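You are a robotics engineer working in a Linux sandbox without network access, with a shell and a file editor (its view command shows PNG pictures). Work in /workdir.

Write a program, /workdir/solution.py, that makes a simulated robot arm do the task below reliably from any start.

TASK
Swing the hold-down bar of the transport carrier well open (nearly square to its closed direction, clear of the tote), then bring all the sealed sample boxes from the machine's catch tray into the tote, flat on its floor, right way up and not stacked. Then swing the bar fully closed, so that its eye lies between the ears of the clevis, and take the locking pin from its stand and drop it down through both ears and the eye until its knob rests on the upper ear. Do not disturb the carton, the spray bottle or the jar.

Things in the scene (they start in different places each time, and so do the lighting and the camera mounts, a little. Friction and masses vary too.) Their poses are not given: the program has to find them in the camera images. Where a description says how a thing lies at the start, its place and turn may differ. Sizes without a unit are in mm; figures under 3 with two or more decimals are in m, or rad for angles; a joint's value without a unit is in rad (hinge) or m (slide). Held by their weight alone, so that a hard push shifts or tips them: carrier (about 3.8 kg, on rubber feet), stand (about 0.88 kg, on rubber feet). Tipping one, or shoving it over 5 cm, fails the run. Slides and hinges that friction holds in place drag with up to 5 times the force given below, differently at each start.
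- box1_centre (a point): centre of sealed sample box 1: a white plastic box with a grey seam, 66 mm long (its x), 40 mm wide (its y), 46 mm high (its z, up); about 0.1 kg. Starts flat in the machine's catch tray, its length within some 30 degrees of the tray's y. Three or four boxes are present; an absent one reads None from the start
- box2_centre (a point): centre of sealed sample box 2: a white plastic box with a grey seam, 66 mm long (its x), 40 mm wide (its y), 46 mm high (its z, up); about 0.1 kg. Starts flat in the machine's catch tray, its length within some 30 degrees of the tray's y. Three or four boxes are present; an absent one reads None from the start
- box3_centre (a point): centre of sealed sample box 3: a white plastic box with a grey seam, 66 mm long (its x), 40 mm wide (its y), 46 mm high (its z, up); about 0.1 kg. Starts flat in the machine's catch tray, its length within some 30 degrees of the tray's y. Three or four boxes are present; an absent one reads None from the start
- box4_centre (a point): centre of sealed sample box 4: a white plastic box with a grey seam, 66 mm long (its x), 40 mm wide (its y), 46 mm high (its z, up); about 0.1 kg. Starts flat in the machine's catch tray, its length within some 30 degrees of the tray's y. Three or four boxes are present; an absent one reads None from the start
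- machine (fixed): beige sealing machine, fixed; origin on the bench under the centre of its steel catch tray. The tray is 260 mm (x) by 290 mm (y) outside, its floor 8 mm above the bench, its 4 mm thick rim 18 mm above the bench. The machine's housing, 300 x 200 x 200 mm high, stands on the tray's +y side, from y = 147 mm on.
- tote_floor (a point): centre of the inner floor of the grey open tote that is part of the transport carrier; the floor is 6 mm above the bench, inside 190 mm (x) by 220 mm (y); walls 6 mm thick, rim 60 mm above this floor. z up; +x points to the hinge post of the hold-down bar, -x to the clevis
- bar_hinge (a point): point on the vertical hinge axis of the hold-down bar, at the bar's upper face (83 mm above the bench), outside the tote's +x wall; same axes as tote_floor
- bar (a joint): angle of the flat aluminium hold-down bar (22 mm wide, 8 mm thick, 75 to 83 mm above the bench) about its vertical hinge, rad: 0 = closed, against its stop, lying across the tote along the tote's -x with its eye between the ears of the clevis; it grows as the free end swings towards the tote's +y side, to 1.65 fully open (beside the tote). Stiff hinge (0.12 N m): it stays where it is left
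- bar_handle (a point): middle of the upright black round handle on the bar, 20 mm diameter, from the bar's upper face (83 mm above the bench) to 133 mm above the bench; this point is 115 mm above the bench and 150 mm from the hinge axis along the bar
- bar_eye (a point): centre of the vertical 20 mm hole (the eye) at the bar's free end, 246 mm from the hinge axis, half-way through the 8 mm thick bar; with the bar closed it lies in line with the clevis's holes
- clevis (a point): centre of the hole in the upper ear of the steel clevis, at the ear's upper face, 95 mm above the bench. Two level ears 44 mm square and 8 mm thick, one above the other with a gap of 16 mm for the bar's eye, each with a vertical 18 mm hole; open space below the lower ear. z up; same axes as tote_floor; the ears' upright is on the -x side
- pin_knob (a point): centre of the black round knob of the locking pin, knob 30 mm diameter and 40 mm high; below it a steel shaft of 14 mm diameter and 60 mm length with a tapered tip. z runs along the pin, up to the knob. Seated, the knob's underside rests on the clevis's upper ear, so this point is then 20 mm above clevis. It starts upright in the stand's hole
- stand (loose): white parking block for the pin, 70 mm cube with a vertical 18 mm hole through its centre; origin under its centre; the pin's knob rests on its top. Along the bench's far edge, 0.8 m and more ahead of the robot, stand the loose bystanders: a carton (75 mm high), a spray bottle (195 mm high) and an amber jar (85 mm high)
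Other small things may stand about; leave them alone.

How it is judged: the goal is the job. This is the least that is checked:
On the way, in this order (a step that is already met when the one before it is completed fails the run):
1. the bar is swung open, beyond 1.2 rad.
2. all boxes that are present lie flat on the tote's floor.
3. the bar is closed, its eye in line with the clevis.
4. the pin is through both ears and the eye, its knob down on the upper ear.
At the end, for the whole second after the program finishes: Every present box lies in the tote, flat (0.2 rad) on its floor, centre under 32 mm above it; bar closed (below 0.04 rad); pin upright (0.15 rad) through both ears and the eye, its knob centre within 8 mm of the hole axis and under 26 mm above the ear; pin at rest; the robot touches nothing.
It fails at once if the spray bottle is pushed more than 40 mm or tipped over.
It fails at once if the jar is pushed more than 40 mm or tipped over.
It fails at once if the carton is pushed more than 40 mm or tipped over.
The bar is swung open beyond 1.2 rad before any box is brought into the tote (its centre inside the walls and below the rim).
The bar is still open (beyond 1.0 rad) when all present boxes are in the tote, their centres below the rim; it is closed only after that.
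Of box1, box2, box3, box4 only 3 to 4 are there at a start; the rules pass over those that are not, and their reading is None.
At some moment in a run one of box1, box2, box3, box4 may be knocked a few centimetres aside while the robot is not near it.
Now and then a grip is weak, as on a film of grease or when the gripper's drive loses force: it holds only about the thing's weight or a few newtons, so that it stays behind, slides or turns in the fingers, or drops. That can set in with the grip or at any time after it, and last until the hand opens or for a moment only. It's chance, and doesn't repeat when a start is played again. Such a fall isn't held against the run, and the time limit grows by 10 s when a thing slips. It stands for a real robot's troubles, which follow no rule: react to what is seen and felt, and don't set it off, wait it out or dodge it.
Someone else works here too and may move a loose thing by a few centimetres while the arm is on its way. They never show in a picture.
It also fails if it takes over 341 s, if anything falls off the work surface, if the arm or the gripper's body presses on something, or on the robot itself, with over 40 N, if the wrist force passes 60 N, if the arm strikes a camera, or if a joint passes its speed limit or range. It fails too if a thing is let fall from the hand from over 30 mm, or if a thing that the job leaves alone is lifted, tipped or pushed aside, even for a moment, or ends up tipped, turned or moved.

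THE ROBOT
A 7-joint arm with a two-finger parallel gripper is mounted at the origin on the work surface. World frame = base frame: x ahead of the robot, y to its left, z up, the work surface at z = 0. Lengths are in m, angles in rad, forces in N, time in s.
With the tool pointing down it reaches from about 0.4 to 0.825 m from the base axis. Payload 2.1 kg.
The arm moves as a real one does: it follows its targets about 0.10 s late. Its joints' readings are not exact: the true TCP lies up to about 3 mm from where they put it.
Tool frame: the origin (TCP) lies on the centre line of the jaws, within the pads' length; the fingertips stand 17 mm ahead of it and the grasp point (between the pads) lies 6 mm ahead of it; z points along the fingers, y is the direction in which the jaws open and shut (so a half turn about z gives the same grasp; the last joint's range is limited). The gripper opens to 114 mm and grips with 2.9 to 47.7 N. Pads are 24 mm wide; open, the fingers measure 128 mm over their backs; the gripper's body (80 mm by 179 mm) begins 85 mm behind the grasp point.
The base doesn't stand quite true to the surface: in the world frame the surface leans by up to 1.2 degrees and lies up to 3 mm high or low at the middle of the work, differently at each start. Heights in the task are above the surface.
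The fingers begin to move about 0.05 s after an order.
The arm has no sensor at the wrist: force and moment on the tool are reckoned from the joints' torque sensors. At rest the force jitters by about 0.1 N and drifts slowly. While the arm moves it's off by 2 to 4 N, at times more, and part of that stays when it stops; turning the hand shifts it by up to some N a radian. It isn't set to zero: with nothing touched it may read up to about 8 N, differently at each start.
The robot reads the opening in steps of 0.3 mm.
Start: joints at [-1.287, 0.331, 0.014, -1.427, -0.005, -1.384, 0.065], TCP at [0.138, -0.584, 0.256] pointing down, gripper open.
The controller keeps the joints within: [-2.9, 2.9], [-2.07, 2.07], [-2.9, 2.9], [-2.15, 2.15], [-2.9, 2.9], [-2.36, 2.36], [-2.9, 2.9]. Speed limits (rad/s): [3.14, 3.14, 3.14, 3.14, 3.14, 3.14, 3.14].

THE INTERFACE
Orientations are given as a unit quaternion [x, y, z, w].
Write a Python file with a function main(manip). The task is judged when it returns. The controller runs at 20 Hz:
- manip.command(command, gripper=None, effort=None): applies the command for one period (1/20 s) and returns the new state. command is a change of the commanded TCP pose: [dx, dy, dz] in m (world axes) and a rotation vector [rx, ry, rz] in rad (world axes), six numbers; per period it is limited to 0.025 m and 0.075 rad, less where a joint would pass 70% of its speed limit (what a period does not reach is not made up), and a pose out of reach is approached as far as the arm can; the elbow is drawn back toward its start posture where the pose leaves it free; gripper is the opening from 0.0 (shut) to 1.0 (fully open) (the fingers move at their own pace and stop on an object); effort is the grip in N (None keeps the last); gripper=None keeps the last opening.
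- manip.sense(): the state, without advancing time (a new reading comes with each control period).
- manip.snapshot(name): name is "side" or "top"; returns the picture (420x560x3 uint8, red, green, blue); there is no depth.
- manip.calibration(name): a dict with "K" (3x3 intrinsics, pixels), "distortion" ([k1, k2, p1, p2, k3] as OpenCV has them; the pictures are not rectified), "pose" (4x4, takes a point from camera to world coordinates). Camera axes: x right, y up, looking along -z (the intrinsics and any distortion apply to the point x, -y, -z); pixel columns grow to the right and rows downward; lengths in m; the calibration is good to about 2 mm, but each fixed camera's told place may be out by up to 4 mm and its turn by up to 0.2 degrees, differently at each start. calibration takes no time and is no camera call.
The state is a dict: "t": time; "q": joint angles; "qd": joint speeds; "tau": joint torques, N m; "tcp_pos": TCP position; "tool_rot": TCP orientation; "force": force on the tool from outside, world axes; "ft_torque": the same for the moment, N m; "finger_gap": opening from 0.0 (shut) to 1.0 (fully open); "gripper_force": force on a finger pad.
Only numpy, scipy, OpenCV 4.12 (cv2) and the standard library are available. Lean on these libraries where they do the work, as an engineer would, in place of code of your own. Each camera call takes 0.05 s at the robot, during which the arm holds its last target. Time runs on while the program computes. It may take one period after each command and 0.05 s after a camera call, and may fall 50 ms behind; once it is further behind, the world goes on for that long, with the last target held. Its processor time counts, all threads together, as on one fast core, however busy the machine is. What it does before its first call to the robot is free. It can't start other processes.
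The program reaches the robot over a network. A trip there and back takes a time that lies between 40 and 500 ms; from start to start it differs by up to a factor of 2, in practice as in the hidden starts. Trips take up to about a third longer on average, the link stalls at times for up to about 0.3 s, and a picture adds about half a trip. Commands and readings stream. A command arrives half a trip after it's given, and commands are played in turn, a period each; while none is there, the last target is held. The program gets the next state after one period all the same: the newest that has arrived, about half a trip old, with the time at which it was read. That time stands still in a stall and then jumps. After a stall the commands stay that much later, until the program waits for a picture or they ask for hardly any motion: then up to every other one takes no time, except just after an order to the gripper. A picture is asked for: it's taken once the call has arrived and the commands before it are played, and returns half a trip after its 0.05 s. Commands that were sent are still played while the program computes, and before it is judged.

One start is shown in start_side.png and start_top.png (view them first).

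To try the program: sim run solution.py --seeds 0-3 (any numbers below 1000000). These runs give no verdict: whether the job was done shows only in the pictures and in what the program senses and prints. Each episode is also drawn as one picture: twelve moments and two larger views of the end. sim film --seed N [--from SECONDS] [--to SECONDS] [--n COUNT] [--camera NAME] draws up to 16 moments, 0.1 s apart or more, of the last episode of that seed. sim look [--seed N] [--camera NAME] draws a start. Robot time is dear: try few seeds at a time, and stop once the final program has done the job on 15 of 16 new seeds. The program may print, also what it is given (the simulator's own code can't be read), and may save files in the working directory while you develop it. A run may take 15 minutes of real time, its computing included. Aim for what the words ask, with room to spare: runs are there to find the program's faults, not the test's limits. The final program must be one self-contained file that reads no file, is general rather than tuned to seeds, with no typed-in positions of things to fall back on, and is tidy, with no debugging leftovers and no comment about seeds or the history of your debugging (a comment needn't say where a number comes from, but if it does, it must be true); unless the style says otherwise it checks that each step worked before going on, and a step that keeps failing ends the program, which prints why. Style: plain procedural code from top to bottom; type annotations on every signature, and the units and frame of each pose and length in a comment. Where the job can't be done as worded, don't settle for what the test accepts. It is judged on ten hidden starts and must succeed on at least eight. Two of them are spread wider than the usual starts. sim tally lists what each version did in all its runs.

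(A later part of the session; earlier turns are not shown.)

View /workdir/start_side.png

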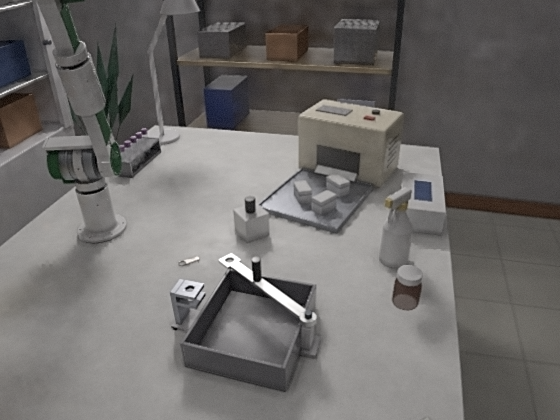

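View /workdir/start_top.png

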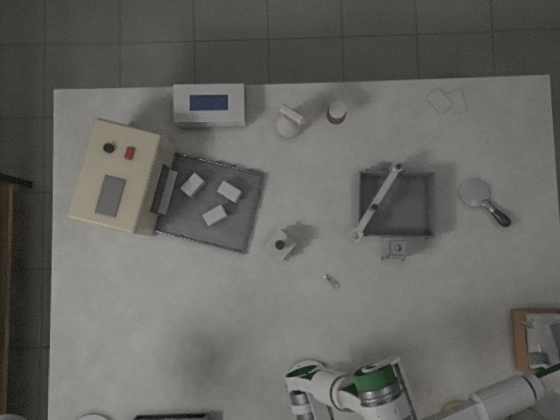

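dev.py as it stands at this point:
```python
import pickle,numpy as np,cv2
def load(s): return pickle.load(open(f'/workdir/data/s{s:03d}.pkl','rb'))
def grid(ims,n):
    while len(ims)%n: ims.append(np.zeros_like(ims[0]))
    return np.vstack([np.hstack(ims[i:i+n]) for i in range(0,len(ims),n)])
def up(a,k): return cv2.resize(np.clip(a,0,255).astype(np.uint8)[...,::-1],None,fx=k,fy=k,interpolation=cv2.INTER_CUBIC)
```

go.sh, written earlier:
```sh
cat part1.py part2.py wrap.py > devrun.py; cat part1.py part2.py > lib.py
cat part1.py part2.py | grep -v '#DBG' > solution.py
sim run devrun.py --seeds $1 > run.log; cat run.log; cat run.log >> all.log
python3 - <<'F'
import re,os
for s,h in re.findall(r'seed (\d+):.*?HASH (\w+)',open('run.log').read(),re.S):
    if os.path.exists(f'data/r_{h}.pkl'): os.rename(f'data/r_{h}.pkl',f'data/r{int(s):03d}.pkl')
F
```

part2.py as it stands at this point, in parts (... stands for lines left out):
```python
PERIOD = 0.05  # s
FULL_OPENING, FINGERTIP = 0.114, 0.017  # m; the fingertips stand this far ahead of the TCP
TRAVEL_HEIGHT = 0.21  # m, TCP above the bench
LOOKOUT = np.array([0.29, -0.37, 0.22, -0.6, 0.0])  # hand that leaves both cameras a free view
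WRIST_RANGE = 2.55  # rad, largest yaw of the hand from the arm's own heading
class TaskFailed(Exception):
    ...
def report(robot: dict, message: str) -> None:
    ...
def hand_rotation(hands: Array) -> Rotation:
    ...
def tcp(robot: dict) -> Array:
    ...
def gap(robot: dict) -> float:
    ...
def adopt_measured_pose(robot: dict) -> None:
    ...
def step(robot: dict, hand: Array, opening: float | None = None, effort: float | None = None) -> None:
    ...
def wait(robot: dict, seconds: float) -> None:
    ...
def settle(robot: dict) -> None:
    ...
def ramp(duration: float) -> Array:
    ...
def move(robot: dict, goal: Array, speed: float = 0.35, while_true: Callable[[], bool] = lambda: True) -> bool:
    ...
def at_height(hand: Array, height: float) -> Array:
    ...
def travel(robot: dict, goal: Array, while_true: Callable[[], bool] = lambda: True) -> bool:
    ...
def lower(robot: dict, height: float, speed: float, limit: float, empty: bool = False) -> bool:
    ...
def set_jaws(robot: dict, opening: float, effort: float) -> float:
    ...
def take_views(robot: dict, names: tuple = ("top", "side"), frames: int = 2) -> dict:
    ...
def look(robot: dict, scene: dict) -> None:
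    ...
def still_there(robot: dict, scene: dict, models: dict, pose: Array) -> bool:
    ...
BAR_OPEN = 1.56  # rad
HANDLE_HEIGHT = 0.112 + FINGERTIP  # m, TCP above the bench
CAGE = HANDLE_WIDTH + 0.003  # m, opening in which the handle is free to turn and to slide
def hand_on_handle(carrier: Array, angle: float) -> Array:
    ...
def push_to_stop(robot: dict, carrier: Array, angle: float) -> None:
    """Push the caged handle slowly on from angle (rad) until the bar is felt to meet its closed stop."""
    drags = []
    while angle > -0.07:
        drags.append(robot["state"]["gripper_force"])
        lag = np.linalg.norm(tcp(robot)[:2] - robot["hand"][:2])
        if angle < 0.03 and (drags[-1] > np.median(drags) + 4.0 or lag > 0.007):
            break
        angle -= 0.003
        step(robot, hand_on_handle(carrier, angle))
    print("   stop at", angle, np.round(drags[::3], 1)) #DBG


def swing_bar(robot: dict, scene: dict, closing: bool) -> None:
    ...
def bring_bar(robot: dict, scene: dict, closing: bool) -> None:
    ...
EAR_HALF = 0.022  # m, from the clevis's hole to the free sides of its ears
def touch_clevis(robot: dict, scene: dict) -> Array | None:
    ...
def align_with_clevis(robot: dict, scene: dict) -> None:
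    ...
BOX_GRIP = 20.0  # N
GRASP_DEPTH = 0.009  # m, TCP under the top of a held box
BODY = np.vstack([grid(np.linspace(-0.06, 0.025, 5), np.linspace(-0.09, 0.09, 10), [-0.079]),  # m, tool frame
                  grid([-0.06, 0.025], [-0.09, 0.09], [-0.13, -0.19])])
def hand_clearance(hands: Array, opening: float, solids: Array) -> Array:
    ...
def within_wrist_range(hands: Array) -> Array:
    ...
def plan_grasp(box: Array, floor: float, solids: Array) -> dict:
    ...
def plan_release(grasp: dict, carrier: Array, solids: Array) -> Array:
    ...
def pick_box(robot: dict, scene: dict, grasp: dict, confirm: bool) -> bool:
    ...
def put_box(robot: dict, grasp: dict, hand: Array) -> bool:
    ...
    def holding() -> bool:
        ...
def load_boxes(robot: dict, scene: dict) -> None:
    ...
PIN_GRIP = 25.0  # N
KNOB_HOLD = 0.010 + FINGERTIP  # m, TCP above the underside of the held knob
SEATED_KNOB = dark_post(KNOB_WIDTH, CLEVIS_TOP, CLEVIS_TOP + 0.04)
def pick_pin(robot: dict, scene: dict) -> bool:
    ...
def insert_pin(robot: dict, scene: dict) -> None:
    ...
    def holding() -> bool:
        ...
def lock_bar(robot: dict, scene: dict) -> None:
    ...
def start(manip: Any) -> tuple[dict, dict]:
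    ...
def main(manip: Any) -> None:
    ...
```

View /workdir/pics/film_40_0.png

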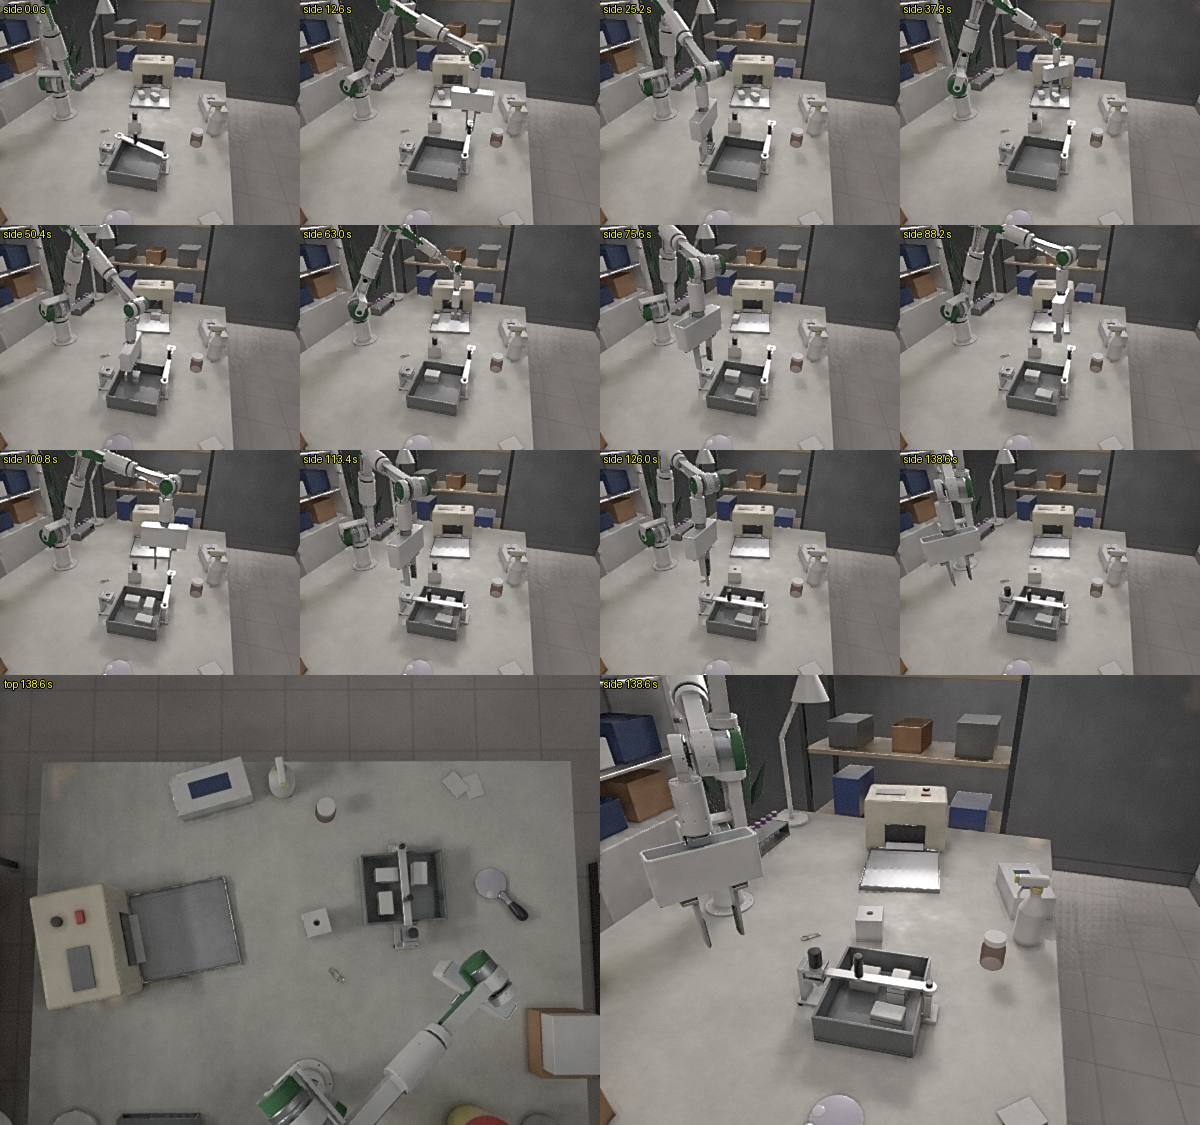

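```bash
cd /workdir; cat > rep.py <<'E'
from lib import *
import pickle,dev
from dev import up
np.set_printoptions(precision=4,suppress=True,linewidth=170)
cv2.setNumThreads(1)
def replay(s):
    log,pics,cal=pickle.load(open(f'data/r{s:03d}.pkl','rb'))
    cams={n:dict(K=c['K'],distortion=c['distortion'],pose=c['pose']@np.diag([1,-1,-1,1])) for n,c in cal.items()}
    G={}
    for n,i,t,p in pics: G.setdefault(i,{'t':t}).setdefault(n,[]).append(p)
    G=list(G.values())
    cams,bench,car,mac=survey({n:make_view(cams[n],G[0][n]) for n in cams})
    V=[(g['t'],{n:make_view(cams[n],g[n]) for n in cams if n in g}) for g in G]
    return log,V,bench,car,mac
E
python3 - <<'E'
from rep import *
log,V,bench,car,mac=replay(0)
for t,v in V:
    if 'top' in v:
        p,s=refine(v,CARRIER,car,.002,.01); print(round(t),(p-car)*1e3,s,match(v,CARRIER,car[None]))
for c,g,e,s in log[::3]:
    if 104<s['t']<112 or 127<s['t']<134: print(round(s['t'],2),s['tcp_pos'],s['force'].round(1),round(s['gripper_force'],1),round(s['finger_gap']*114,1))
E
sed -i 's/if angle < 0.03 and (drags\[-1\] > np.median(drags) + 4.0 or lag > 0.007):/if angle < 0.03 and drags[-1] > np.median(drags) + 4.0:/; /lag = np.linalg.norm(tcp(robot)\[:2\]/d' part2.py; time bash go.sh 1-4
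```

```text
0 [0.   0.25 1.25] 0.5985257955697867 [0.5969]
16 [-0.5   0.25  2.5 ] 0.5839963350540552 [0.5797]
53 [-2.5  0.5  0. ] 0.5828590185214312 [0.5582]
76 [-2.5  0.5  0. ] 0.5960056451650766 [0.5716]
98 [-2.5  0.5  0. ] 0.5950634821867331 [0.5736]
114 [-1.5   0.5  -1.25] 0.5751307389675042 [0.5541]
136 [-2.    0.75 -2.5 ] 0.5449879291730049 [0.5275]
104.12 [ 0.6608 -0.1168  0.1267] [ 3.2  1.8 -1.5] 0.0 50.0
104.27 [ 0.6608 -0.1167  0.1266] [ 3.3  1.9 -1.9] 0.0 42.5
104.42 [ 0.6607 -0.1167  0.1264] [ 3.9  1.8 -2.3] 0.0 25.3
104.57 [ 0.6607 -0.1167  0.1263] [ 4.2  1.5 -2. ] 0.0 23.0
104.72 [ 0.6607 -0.1167  0.1262] [ 4.1  1.3 -2.4] 0.0 23.0
104.87 [ 0.6607 -0.1167  0.126 ] [ 3.8  1.  -2.3] 0.0 23.0
105.02 [ 0.6588 -0.1168  0.125 ] [ 5.9  0.6 -4.5] 0.9 23.0
105.17 [ 0.6487 -0.118   0.1251] [ 5.7  2.8 -3.3] 0.8 23.0
105.32 [ 0.6367 -0.1202  0.1253] [ 5.6  2.5 -6.3] 0.8 23.0
105.47 [ 0.6249 -0.1234  0.1255] [ 3.4  2.8 -5.8] 0.8 23.0
105.62 [ 0.6134 -0.1276  0.1256] [ 4.2  2.5 -4.2] 0.8 23.0
105.77 [ 0.6022 -0.1327  0.1258] [ 2.   3.6 -6.6] 0.8 23.0
105.92 [ 0.5916 -0.1387  0.1259] [ 1.1  3.1 -4.2] 0.8 23.0
106.07 [ 0.5815 -0.1456  0.1259] [ 0.3  2.9 -5.9] 0.8 23.0
106.22 [ 0.5719 -0.1532  0.126 ] [ 0.1  3.3 -3.4] 0.8 23.0
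106.37 [ 0.5631 -0.1616  0.126 ] [-0.6  3.8 -3.5] 0.8 23.0
106.52 [ 0.5549 -0.1708  0.126 ] [-2.6  3.5 -4.9] 0.7 23.0
106.67 [ 0.5476 -0.1805  0.1259] [-3.5  2.9 -3.6] 0.7 23.0
106.82 [ 0.5411 -0.1908  0.1259] [-3.8  3.7 -4.7] 0.7 23.0
106.97 [ 0.5355 -0.2017  0.1258] [-4.   2.1 -3. ] 0.7 23.0
107.12 [ 0.5308 -0.2129  0.1257] [-3.   2.1 -4.7] 0.7 23.0
107.27 [ 0.5264 -0.2243  0.1258] [-5.2  0.5 -3.1] 0.7 23.0
107.42 [ 0.5223 -0.2357  0.126 ] [-6.7  0.7 -4.1] 0.7 23.0
107.57 [ 0.5203 -0.2477  0.126 ] [-8.  -0.5 -4. ] 0.7 23.0
107.72 [ 0.5193 -0.2577  0.126 ] [-7.7 -0.2 -3.4] 0.6 23.0
107.87 [ 0.5192 -0.2602  0.126 ] [-7.8 -0.2 -3.7] 0.7 23.0
108.02 [ 0.5189 -0.2625  0.126 ] [-7.6 -2.  -3. ] 0.6 23.0
108.17 [ 0.5189 -0.2628  0.126 ] [-7.8 -2.2 -3. ] 0.6 23.0
108.32 [ 0.5189 -0.2628  0.1261] [-8.3 -1.7 -2.8] 0.5 23.0
108.47 [ 0.519  -0.2629  0.1262] [-8.9  0.3 -2.1] 0.6 23.0
108.62 [ 0.519  -0.2629  0.1261] [-10.3  -0.5  -1.9] 0.6 23.0
108.77 [ 0.5196 -0.2631  0.1262] [-10.5  -1.2  -2.4] 0.6 23.0
108.92 [ 0.52   -0.2631  0.1263] [-9.7 -1.4 -2.9] 0.5 23.0
109.07 [ 0.5202 -0.2631  0.1263] [-10.1  -1.9  -3.1] 0.5 23.0
109.22 [ 0.5202 -0.2631  0.1263] [-10.2  -1.8  -3.3] 0.5 23.0
109.37 [ 0.5203 -0.2638  0.1263] [-10.1   0.1  -3.5] 0.6 23.0
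109.52 [ 0.5205 -0.2651  0.1262] [-11.1   0.   -2.3] 0.6 23.0
109.67 [ 0.5206 -0.2663  0.1262] [-10.8   0.4  -2.4] 0.6 23.0
109.82 [ 0.5206 -0.2674  0.1262] [-11.3  -0.3  -3.2] 0.6 23.0
109.97 [ 0.5207 -0.2685  0.1262] [-11.1  -0.3  -3.6] 0.6 23.0
110.12 [ 0.5207 -0.2702  0.1262] [-10.8  -0.9  -5. ] 0.6 23.0
110.27 [ 0.5207 -0.2718  0.1261] [-10.2  -0.4  -4.2] 0.6 23.0
110.42 [ 0.5208 -0.2732  0.1261] [-9.   0.8 -3.9] 0.6 23.0
110.57 [ 0.5208 -0.2746  0.1261] [-8.1 -0.4 -4.8] 0.6 23.0
110.72 [ 0.5209 -0.276   0.1261] [-8.6 -1.7 -3.9] 0.6 23.0
110.87 [ 0.521  -0.2773  0.1261] [-8.1 -0.2 -3.9] 0.9 23.0
111.02 [ 0.5211 -0.2773  0.126 ] [-9.1  1.9 -2.6] 1.5 23.0
111.17 [ 0.5212 -0.2774  0.126 ] [-9.3  3.8 -1.1] 2.5 23.0
111.32 [ 0.5214 -0.2775  0.1259] [-10.8   4.9  -1.9] 3.3 23.0
111.47 [ 0.5215 -0.2775  0.1259] [-10.2   5.8  -0.4] 3.9 23.0
111.62 [ 0.5216 -0.2775  0.1259] [-11.7   6.1   1. ] 4.5 23.0
111.77 [ 0.5221 -0.281   0.126 ] [-11.2   2.1  -4.4] 2.0 30.4
111.92 [ 0.5224 -0.2876  0.1264] [-9.8 -0.2 -4.2] 0.4 43.9
127.07 [ 0.4257 -0.2836  0.2031] [-8.9 -1.6 -2.6] 25.0 29.6
127.22 [ 0.4252 -0.2834  0.1939] [-7.8 -2.9 -3.9] 25.0 29.6
127.37 [ 0.4252 -0.2834  0.1914] [-7.5 -3.9 -4.6] 25.0 29.6
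127.52 [ 0.4252 -0.2834  0.1906] [-7.6 -4.6 -4.7] 25.0 29.6
127.67 [ 0.4251 -0.2833  0.19  ] [-7.7 -3.8 -3.7] 25.0 29.6
127.82 [ 0.4251 -0.2833  0.1889] [-7.7 -3.6 -2.9] 25.0 29.6
127.97 [ 0.4251 -0.2832  0.1871] [-8.5 -3.4 -2.6] 25.0 29.6
128.12 [ 0.4251 -0.2832  0.1852] [-8.1 -1.3 -4. ] 25.0 29.6
128.27 [ 0.4251 -0.2832  0.1834] [-7.2 -2.4 -2.6] 25.0 29.6
128.42 [ 0.4252 -0.2832  0.1816] [-7.6 -3.  -3.2] 25.0 29.6
128.57 [ 0.4252 -0.2832  0.1798] [-8.4 -2.6 -3. ] 25.0 29.6
128.72 [ 0.4252 -0.2832  0.1771] [-7.9 -2.1 -3.8] 25.0 29.6
128.87 [ 0.4251 -0.2831  0.1744] [-7.7 -1.9 -4.5] 25.0 29.6
129.02 [ 0.4251 -0.2831  0.1719] [-7.8 -2.4 -5.4] 25.0 29.6
129.17 [ 0.4251 -0.2831  0.1695] [-6.8 -2.2 -4.3] 25.0 29.6
129.32 [ 0.4251 -0.2831  0.1673] [-6.7 -1.7 -3.1] 25.0 29.6
129.47 [ 0.4251 -0.2831  0.165 ] [-7.5 -1.6 -4.8] 25.0 29.6
129.62 [ 0.4251 -0.283   0.1628] [-8.  -1.7 -3.6] 25.0 29.6
129.77 [ 0.4251 -0.283   0.1605] [-7.9 -2.9 -4.2] 25.0 29.6
129.92 [ 0.425  -0.283   0.1583] [-7.6 -3.2 -4.7] 25.0 29.6
130.07 [ 0.425 -0.283  0.156] [-7.5 -3.6 -3.6] 25.0 29.6
130.22 [ 0.425  -0.283   0.1538] [-8.4 -2.5 -4.3] 25.0 29.6
130.37 [ 0.425  -0.283   0.1515] [-7.2 -2.4 -3.7] 25.0 29.6
130.52 [ 0.425  -0.2829  0.1493] [-9.9 -2.3 -3.5] 25.0 29.6
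130.67 [ 0.425  -0.2829  0.147 ] [-7.5 -3.7 -4.5] 25.0 29.6
130.82 [ 0.425  -0.2829  0.1448] [-7.8 -2.6 -3.3] 25.0 29.6
130.97 [ 0.425  -0.2829  0.1425] [-8.5 -2.2 -3. ] 25.0 29.6
131.12 [ 0.425  -0.2829  0.1403] [-8.5 -1.1 -3.2] 25.0 29.6
131.27 [ 0.425  -0.2829  0.138 ] [-8.2 -1.9 -2.3] 25.0 29.6
131.42 [ 0.425  -0.2828  0.1358] [-8.9 -1.6 -2.8] 25.0 29.6
131.57 [ 0.425  -0.2828  0.1335] [-8.1 -1.7 -4.2] 25.0 29.6
131.72 [ 0.425  -0.2828  0.1313] [-8.3 -1.9 -4.1] 25.0 29.6
131.87 [ 0.425  -0.2828  0.129 ] [-8.4 -2.2 -4. ] 25.0 29.6
132.02 [ 0.4249 -0.2828  0.1268] [-8.2 -2.5 -3.6] 25.0 29.6
132.17 [ 0.4249 -0.2828  0.1245] [-7.6 -2.8 -3.5] 25.0 29.6
132.32 [ 0.4249 -0.2827  0.1223] [-8.  -2.6 -3.5] 25.0 29.6
132.47 [ 0.4249 -0.2827  0.12  ] [-7.4 -2.8 -4.2] 25.0 29.6
132.62 [ 0.4249 -0.2827  0.1178] [-7.6 -2.9 -0.1] 25.0 29.6
132.77 [ 0.4249 -0.2827  0.1177] [-8.4 -2.4  5.7] 25.0 29.6
132.92 [ 0.4249 -0.2827  0.1175] [-10.9  -0.4  13.9] 25.0 29.6
133.07 [ 0.4249 -0.2827  0.1176] [-10.4  -1.4  10.4] 25.0 29.6
133.22 [ 0.4252 -0.2829  0.1167] [-8.5 -3.1 -2.8] 0.0 43.4
133.37 [ 0.4245 -0.2826  0.1168] [-6.9 -2.7 -2.8] 0.0 54.3
133.52 [ 0.4248 -0.2827  0.1168] [-7.8 -2.9 -2.9] 0.0 54.8
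133.67 [ 0.4248 -0.2827  0.1168] [-8.1 -3.  -2.7] 0.0 55.1
133.82 [ 0.4245 -0.2825  0.1168] [-7.6 -3.  -3.9] 0.0 55.1
133.97 [ 0.4223 -0.2812  0.1219] [-8.3 -2.1 -5.5] 0.0 55.1
seed 1: ran (168.79 s, 2.86 s of it while the program computed)
  peaks (forces smoothed over 0.04 s; joint_speed as a share of its limit): {'wrist_N': 15.55, 'joint_speed': 0.4}; upsets: ['box2 knocked at 38.8 s']
  printed:
    HASH 9ef02389
       still 0.62 0.57
    [ 18.0 s] the bar stands at 1.55 rad
       still 0.60 0.55
       touch 0.04795550466795843 2.9812711919657886 [-0.00021017  0.00713214 -0.00077554]
       touch 0.07293831248899067 2.99383208155632 [ 0.00533401  0.00122226 -0.0003302 ]
    [ 28.9 s] felt the clevis [ 1.8 -2.9] mm from where it was seen
       tray [0.72, 0.67, 0.61, 0.38] tote [0.27, 0.27, 0.22, 0.21, 0.21]
    [ 28.9 s] 3 boxes in the tray, 0 in the tote
       grasp [ 0.556  0.261  0.045 -0.39  -0.   ] 0.04 0.066 0.013
       release [-0.042 -0.052] [ 0.481 -0.366  0.043 -0.027 -0.   ] 0.01999999999999998
       still 0.49 0.48
       grip 0.04020221948212084 19.9892520904541 [-1.   0.4 -0.9]
       set down at 0.2752923695250181 0.04020221948212084
    [ 50.0 s] the carrier has moved
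       tray [0.67, 0.66, 0.41, 0.38] tote [0.8, 0.29]
    [ 50.0 s] 4 boxes in the tray, 1 in the tote
       grasp [ 0.47   0.314  0.045  1.29  -0.   ] 0.04 0.066 0.013
       release [-0.042  0.052] [ 0.482 -0.261  0.043  1.537 -0.   ] 0.018999999999999982
       still 0.54 0.51
       grip 0.04020221948212084 19.98891144990921 [-1.5 -0.9 -1.1]
    [ 58.4 s] the box slipped out of the jaws
       tray [0.67, 0.64, 0.41, 0.38] tote [0.8, 0.28]
    [ 63.0 s] 3 boxes in the tray, 1 in the tote
       grasp [ 0.475  0.313  0.045  1.3   -0.   ] 0.04 0.066 0.013
       release [-0.042  0.052] [ 0.482 -0.261  0.043  1.537 -0.   ] 0.018999999999999982
       still 0.52 0.49
       grip 0.04020221948212084 19.95404541492462 [-2.  -0.8 -0.8]
       set down at -0.41142972420708107 0.04020221948212084
       tray [0.64, 0.41, 0.38, 0.31] tote [0.81, 0.8]
    [ 83.9 s] 2 boxes in the tray, 2 in the tote
       grasp [ 0.377  0.182  0.045  1.38  -0.   ] 0.04 0.066 0.01
       release [0.042 0.052] [ 0.566 -0.264  0.043  1.537 -0.   ] 0.01899999999999982
       still 0.37 0.38
       grip 0.0008614761317597323 0.0 [-0.9 -0.5 -0.5]
    [ 90.8 s] the jaws closed to 1 mm, not on a box
       tray [0.64, 0.41, 0.38, 0.31] tote [0.81, 0.8]
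    [ 96.1 s] 3 boxes in the tray, 2 in the tote
       grasp [ 0.377  0.182  0.045  1.38  -0.   ] 0.04 0.066 0.01
       release [0.042 0.052] [ 0.566 -0.264  0.043  1.537 -0.   ] 0.01899999999999982
       grip 0.0008614761317597323 0.0 [-1.1 -0.3 -0.6]
    [102.6 s] the jaws closed to 1 mm, not on a box
       tray [0.64, 0.41, 0.38, 0.33] tote [0.81, 0.8]
    [107.8 s] 2 boxes in the tray, 2 in the tote
       grasp [ 0.377  0.181  0.045  1.39  -0.   ] 0.04 0.066 0.01
       release [0.042 0.052] [ 0.566 -0.264  0.043  1.537 -0.   ] 0.01899999999999982
       grip 0.0008614761317597323 0.0 [-1.1 -0.4 -0.5]
    [114.3 s] the jaws closed to 1 mm, not on a box
       tray [0.64, 0.41, 0.38, 0.28] tote [0.81, 0.8]
    [119.6 s] 3 boxes in the tray, 2 in the tote
       grasp [ 0.377  0.182  0.045  1.38  -0.   ] 0.04 0.066 0.01
       release [0.042 0.052] [ 0.566 -0.264  0.043  1.537 -0.   ] 0.01899999999999982
       grip 0.0005743174211731548 0.0 [-1.  -0.3 -0.4]
    [126.3 s] the jaws closed to 1 mm, not on a box
       tray [0.64, 0.41, 0.38, 0.32] tote [0.81, 0.8]
    [131.6 s] 3 boxes in the tray, 2 in the tote
       grasp [ 0.378  0.182  0.045  1.37  -0.   ] 0.04 0.066 0.01
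       release [0.042 0.052] [ 0.566 -0.264  0.043  1.537 -0.   ] 0.01899999999999982
       grip 0.0008614761317597323 0.0 [-1.1 -0.4 -0.6]
    [138.2 s] the jaws closed to 1 mm, not on a box
       tray [0.64, 0.41, 0.38, 0.33] tote [0.81, 0.8]
    [143.5 s] 2 boxes in the tray, 2 in the tote
       grasp [ 0.378  0.181  0.045  1.39  -0.   ] 0.04 0.066 0.01
       release [0.042 0.052] [ 0.566 -0.264  0.043  1.537 -0.   ] 0.01899999999999982
       grip 0.0005743174211731548 0.0 [-0.9 -0.3 -0.5]
    [150.1 s] the jaws closed to 1 mm, not on a box
       tray [0.64, 0.41, 0.38, 0.33] tote [0.81, 0.8]
    [155.4 s] 3 boxes in the tray, 2 in the tote
       grasp [ 0.378  0.182  0.045  1.37  -0.   ] 0.04 0.066 0.01
       release [0.042 0.052] [ 0.566 -0.264  0.043  1.537 -0.   ] 0.01899999999999982
       grip 0.0005743174211731548 0.0 [-0.9 -0.3 -0.4]
    [162.0 s] the jaws closed to 1 mm, not on a box
    Gave up: the boxes could not all be moved.
seed 2: ran (157.8 s, 1.75 s of it while the program computed)
  peaks (forces smoothed over 0.04 s; joint_speed as a share of its limit): {'wrist_N': 17.75, 'joint_speed': 0.51}; upsets: ['carrier was moved 19 mm at 5.2 s', 'box4 knocked at 51.6 s']
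  printed:
    HASH e1524797
       still 0.64 0.12
    [  6.4 s] the handle is not where it was seen
    [  9.1 s] the carrier has moved
    [  9.3 s] the bar stands at 0.23 rad
       still 0.64 0.63
    [ 21.8 s] the bar stands at 1.58 rad
       still 0.66 0.64
       touch 0.05369867887968998 2.9875316843390465 [-0.00023165  0.00678964 -0.00145392]
       touch 0.0623134401972873 3.0014828592538834 [ 0.0040069  -0.00064199 -0.00062754]
    [ 31.6 s] felt the clevis [-4.8 -0.4] mm from where it was seen
       tray [0.71, 0.67, 0.62, 0.6] tote [0.29, 0.27, 0.27, 0.25, 0.21, 0.21]
    [ 31.6 s] 4 boxes in the tray, 0 in the tote
       grasp [ 0.649  0.152  0.045 -1.182 -0.   ] 0.04 0.066 0.013
       release [-0.042  0.052] [ 0.494 -0.266  0.043 -1.696 -0.   ] 0.018999999999999993
       still 0.54 0.61
       grip 0.04020221948212084 19.97946560382843 [-0.8 -0.2 -0.9]
       set down at -2.9080462450443987 0.04020221948212084
       tray [0.71, 0.62, 0.59] tote [0.86, 0.28]
    [ 51.3 s] 3 boxes in the tray, 1 in the tote
       grasp [ 0.667  0.271  0.045  1.92  -0.   ] 0.04 0.066 0.0129
       release [ 0.042 -0.052] [ 0.563 -0.386  0.043  1.446 -0.   ] 0.018999999999999972
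       still 0.46 0.42
       grip 0.04020221948212084 19.93768572807312 [-1.2 -0.3 -1.1]
       set down at -4.242757449843232 0.04020221948212084
       tray [0.7, 0.62] tote [0.78, 0.67]
    [ 72.8 s] 2 boxes in the tray, 2 in the tote
       grasp [ 0.543  0.181  0.045  1.024 -0.   ] 0.066 0.092 0.013
       release [-0.042 -0.044] [ 0.482 -0.361  0.043 -0.125 -0.   ] 0.019499999999999955
       still 0.61 0.62
       grip 0.0660465034349128 19.993674159049988 [-1.6 -0.6 -1.1]
       set down at -3.492783130075054 0.0660465034349128
       tray [0.6, 0.27, 0.25] tote [0.78, 0.76, 0.67]
    [ 91.9 s] 1 boxes in the tray, 3 in the tote
       grasp [ 0.561  0.249  0.045 -0.457 -0.   ] 0.04 0.066 0.013
       release [0.042 0.052] [ 0.577 -0.276  0.043 -0.125 -0.   ] 0.02000000000000002
       still 0.48 0.45
       grip 0.04020221948212084 19.977233111858368 [-1.8  0.7 -0.4]
       set down at -10.894743588335372 0.04020221948212084
       tray [0.31, 0.26, 0.23] tote [0.86, 0.8, 0.75, 0.67]
    [115.8 s] 0 boxes in the tray, 4 in the tote
       still 0.69 0.68
       stop at -0.07200000000000008 [1.4 1.3 1.7 1.7 1.7 1.7 1.7 1.7 1.7 1.7 1.7 1.7 1.7 2.  2.6 3.2 3.8 4.4]
    [132.0 s] the bar stands at -0.01 rad
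       still 0.83 0.84
       grip 0.029577347190417474 24.999995827674866 [-2.1  0.7 -0.3]
    [152.6 s] the pin stopped -2 mm above its expected seat
       lateral [-1.5  0.4 -1.8]
       seated 0.7779993712902069 [0.9375 0.1875] 0.2707842215895653
    [156.3 s] the pin is seated
    [156.3 s] done
seed 3: ran (141.77 s, 1.61 s of it while the program computed)
  peaks (forces smoothed over 0.04 s; joint_speed as a share of its limit): {'wrist_N': 23.34, 'joint_speed': 0.45}; upsets: ['carrier was moved 25 mm at 3.3 s', 'box4 knocked at 32.3 s']
  printed:
    HASH 55d46023
       still 0.55 0.18
    [  6.5 s] the handle is not where it was seen
    [  9.2 s] the carrier has moved
    [  9.3 s] the bar stands at 0.46 rad
       still 0.56 0.55
    [ 21.7 s] the bar stands at 1.56 rad
       still 0.58 0.57
       touch 0.0597290118020081 2.996887987246737 [-4.77769699e-05  6.16612219e-03 -1.07112269e-03]
       touch 0.06977956667253832 2.972221300005913 [ 0.00321177 -0.0004468  -0.00031992]
    [ 31.2 s] felt the clevis [-1.9  2. ] mm from where it was seen
       tray [0.72, 0.65, 0.58] tote [0.26, 0.24, 0.23, 0.22, 0.18]
    [ 31.2 s] 3 boxes in the tray, 0 in the tote
       grasp [ 0.564  0.121  0.045  1.263 -0.   ] 0.04 0.066 0.013
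       release [-0.042 -0.052] [ 0.431 -0.334  0.043  1.471 -0.   ] 0.01899999999999998
       still 0.64 0.19
    [ 36.0 s] the box is no longer where it was seen
       tray [0.66, 0.59, 0.58] tote [0.26, 0.25, 0.24, 0.21, 0.19]
    [ 40.1 s] 3 boxes in the tray, 0 in the tote
       grasp [ 0.536  0.177  0.045  1.061 -0.   ] 0.04 0.066 0.013
       release [-0.042 -0.052] [ 0.431 -0.334  0.043  1.471 -0.   ] 0.018999999999999996
       grip 0.04020221948212084 19.8763507604599 [-1.3 -0.5 -0.8]
       set down at -6.053204983932151 0.04020221948212084
       tray [0.65, 0.58] tote [0.76, 0.29]
    [ 60.4 s] 2 boxes in the tray, 1 in the tote
       grasp [ 0.477  0.271  0.045  1.445 -0.   ] 0.066 0.092 0.013
       release [0.042 0.043] [ 0.525 -0.248  0.043 -0.1   -0.   ] 0.019500000000000007
       still 0.42 0.39
       grip 0.06690797956667255 19.724055772353495 [-1.1 -0.6 -0.9]
       set down at -3.6053566093565275 0.06690797956667255
    [ 81.4 s] the carrier has moved
       tray [0.65, 0.3, 0.3] tote [0.84, 0.76]
    [ 81.4 s] 1 boxes in the tray, 2 in the tote
       grasp [ 0.57   0.222  0.045  1.021 -0.   ] 0.066 0.092 0.013
       release [-0.034  0.052] [ 0.448 -0.231  0.043  1.47  -0.   ] 0.014400000000000024
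       still 0.58 0.53
       grip 0.06633366214549938 19.957912266254425 [-1.3 -0.5 -0.9]
       set down at -5.933550527423392 0.06633366214549938
       tray [0.3, 0.28, 0.28, 0.23] tote [0.85, 0.84, 0.78]
    [102.9 s] 0 boxes in the tray, 3 in the tote
       still 0.60 0.60
       stop at -0.07200000000000008 [2.  2.  2.1 2.1 2.1 2.1 2.1 2.1 2.1 2.1 2.1 2.1 2.1 2.1 2.1 2.6 3.4 4.2]
    [119.5 s] the bar stands at 0.01 rad
       still 0.78 0.75
       grip 0.029577347190417474 25.009156465530396 [-1.5  0.2 -0.5]
    [136.5 s] the pin stopped -4 mm above its expected seat
       lateral [-0.7 -0.4 -4. ]
       seated 0.7396814823150635 [ 1.6875 -1.5   ] 0.3223476856946945
    [140.3 s] the pin is seated
    [140.3 s] done
seed 4: ran (129.81 s, 1.23 s of it while the program computed)
  peaks (forces smoothed over 0.04 s; joint_speed as a share of its limit): {'wrist_N': 20.53, 'joint_speed': 0.47}
  printed:
    HASH 59091642
       still 0.60 0.58
    [ 16.5 s] the bar stands at 1.54 rad
       still 0.59 0.55
       touch 0.05053993306323763 2.9911923967301846 [-8.36036217e-05  8.16884965e-03 -5.97771383e-04]
       touch 0.08126591509600142 2.996034175157547 [ 0.00299906  0.00090124 -0.00015634]
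    [ 29.5 s] felt the clevis [ 3.5 -0.6] mm from where it was seen
       tray [0.69, 0.69, 0.68] tote [0.25, 0.25, 0.25, 0.23, 0.21, 0.21]
    [ 29.5 s] 3 boxes in the tray, 0 in the tote
       grasp [ 0.472  0.273  0.045  0.123 -0.   ] 0.04 0.066 0.013
       release [-0.042  0.052] [ 0.489 -0.165  0.043 -0.097 -0.   ] 0.0199999999999999
       still 0.62 0.64
       grip 0.04048937819270741 19.68774050474167 [-1.4  1.  -0.7]
       set down at 0.9556343824006774 0.04048937819270741
    [ 52.1 s] the carrier has moved
       tray [0.68, 0.68] tote [0.86, 0.35, 0.27]
    [ 52.1 s] 2 boxes in the tray, 1 in the tote
       grasp [ 0.435  0.347  0.045  0.415 -0.   ] 0.04 0.066 0.013
       release [-0.042 -0.052] [ 0.474 -0.268  0.043 -0.102 -0.   ] 0.01999999999999998
       still 0.65 0.61
       grip 0.04020221948212084 19.88540142774582 [-0.6 -0.5 -0.9]
       set down at 1.2894498903347138 0.04020221948212084
       tray [0.68, 0.32, 0.31, 0.27] tote [0.86, 0.8]
    [ 71.8 s] 1 boxes in the tray, 2 in the tote
       grasp [ 0.382  0.259  0.045 -1.096 -0.   ] 0.04 0.066 0.013
       release [ 0.042 -0.052] [ 0.558 -0.276  0.043 -0.102 -0.   ] 0.01834746259291499
       still 0.60 0.61
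       grip 0.04135085432446715 19.270965441246517 [-0.9 -0.6 -0.9]
       set down at 0.5160365916237614 0.04135085432446715
       tray [0.32, 0.31, 0.27, 0.27] tote [0.86, 0.81, 0.8]
    [ 91.9 s] 0 boxes in the tray, 3 in the tote
       still 0.60 0.60
       stop at -0.07200000000000008 [0.9 0.9 1.  1.  1.  1.  1.  1.  1.  1.  1.  1.  1.  1.  1.7 2.5 3.2 3.8]
    [107.0 s] the bar stands at -0.00 rad
       still 0.76 0.75
       grip 0.029577347190417474 24.99711960554123 [ 0.  -0.1 -0.1]
    [124.3 s] the pin stopped 0 mm above its expected seat
       lateral [0.2 0.2 0.5]
       seated 0.7658526003360748 [-0.1875  0.1875] 0.2812856212258339
    [128.3 s] the pin is seated
    [128.3 s] done
seed 1 drawn, picture: /workdir/pics/film_44_1.png
seed 2 drawn, picture: /workdir/pics/film_44_2.png
seed 3 drawn, picture: /workdir/pics/film_44_3.png
seed 4 drawn, picture: /workdir/pics/film_44_4.png
4 run

real	6m56.667s
user	0m0.120s
sys	0m0.076s
```

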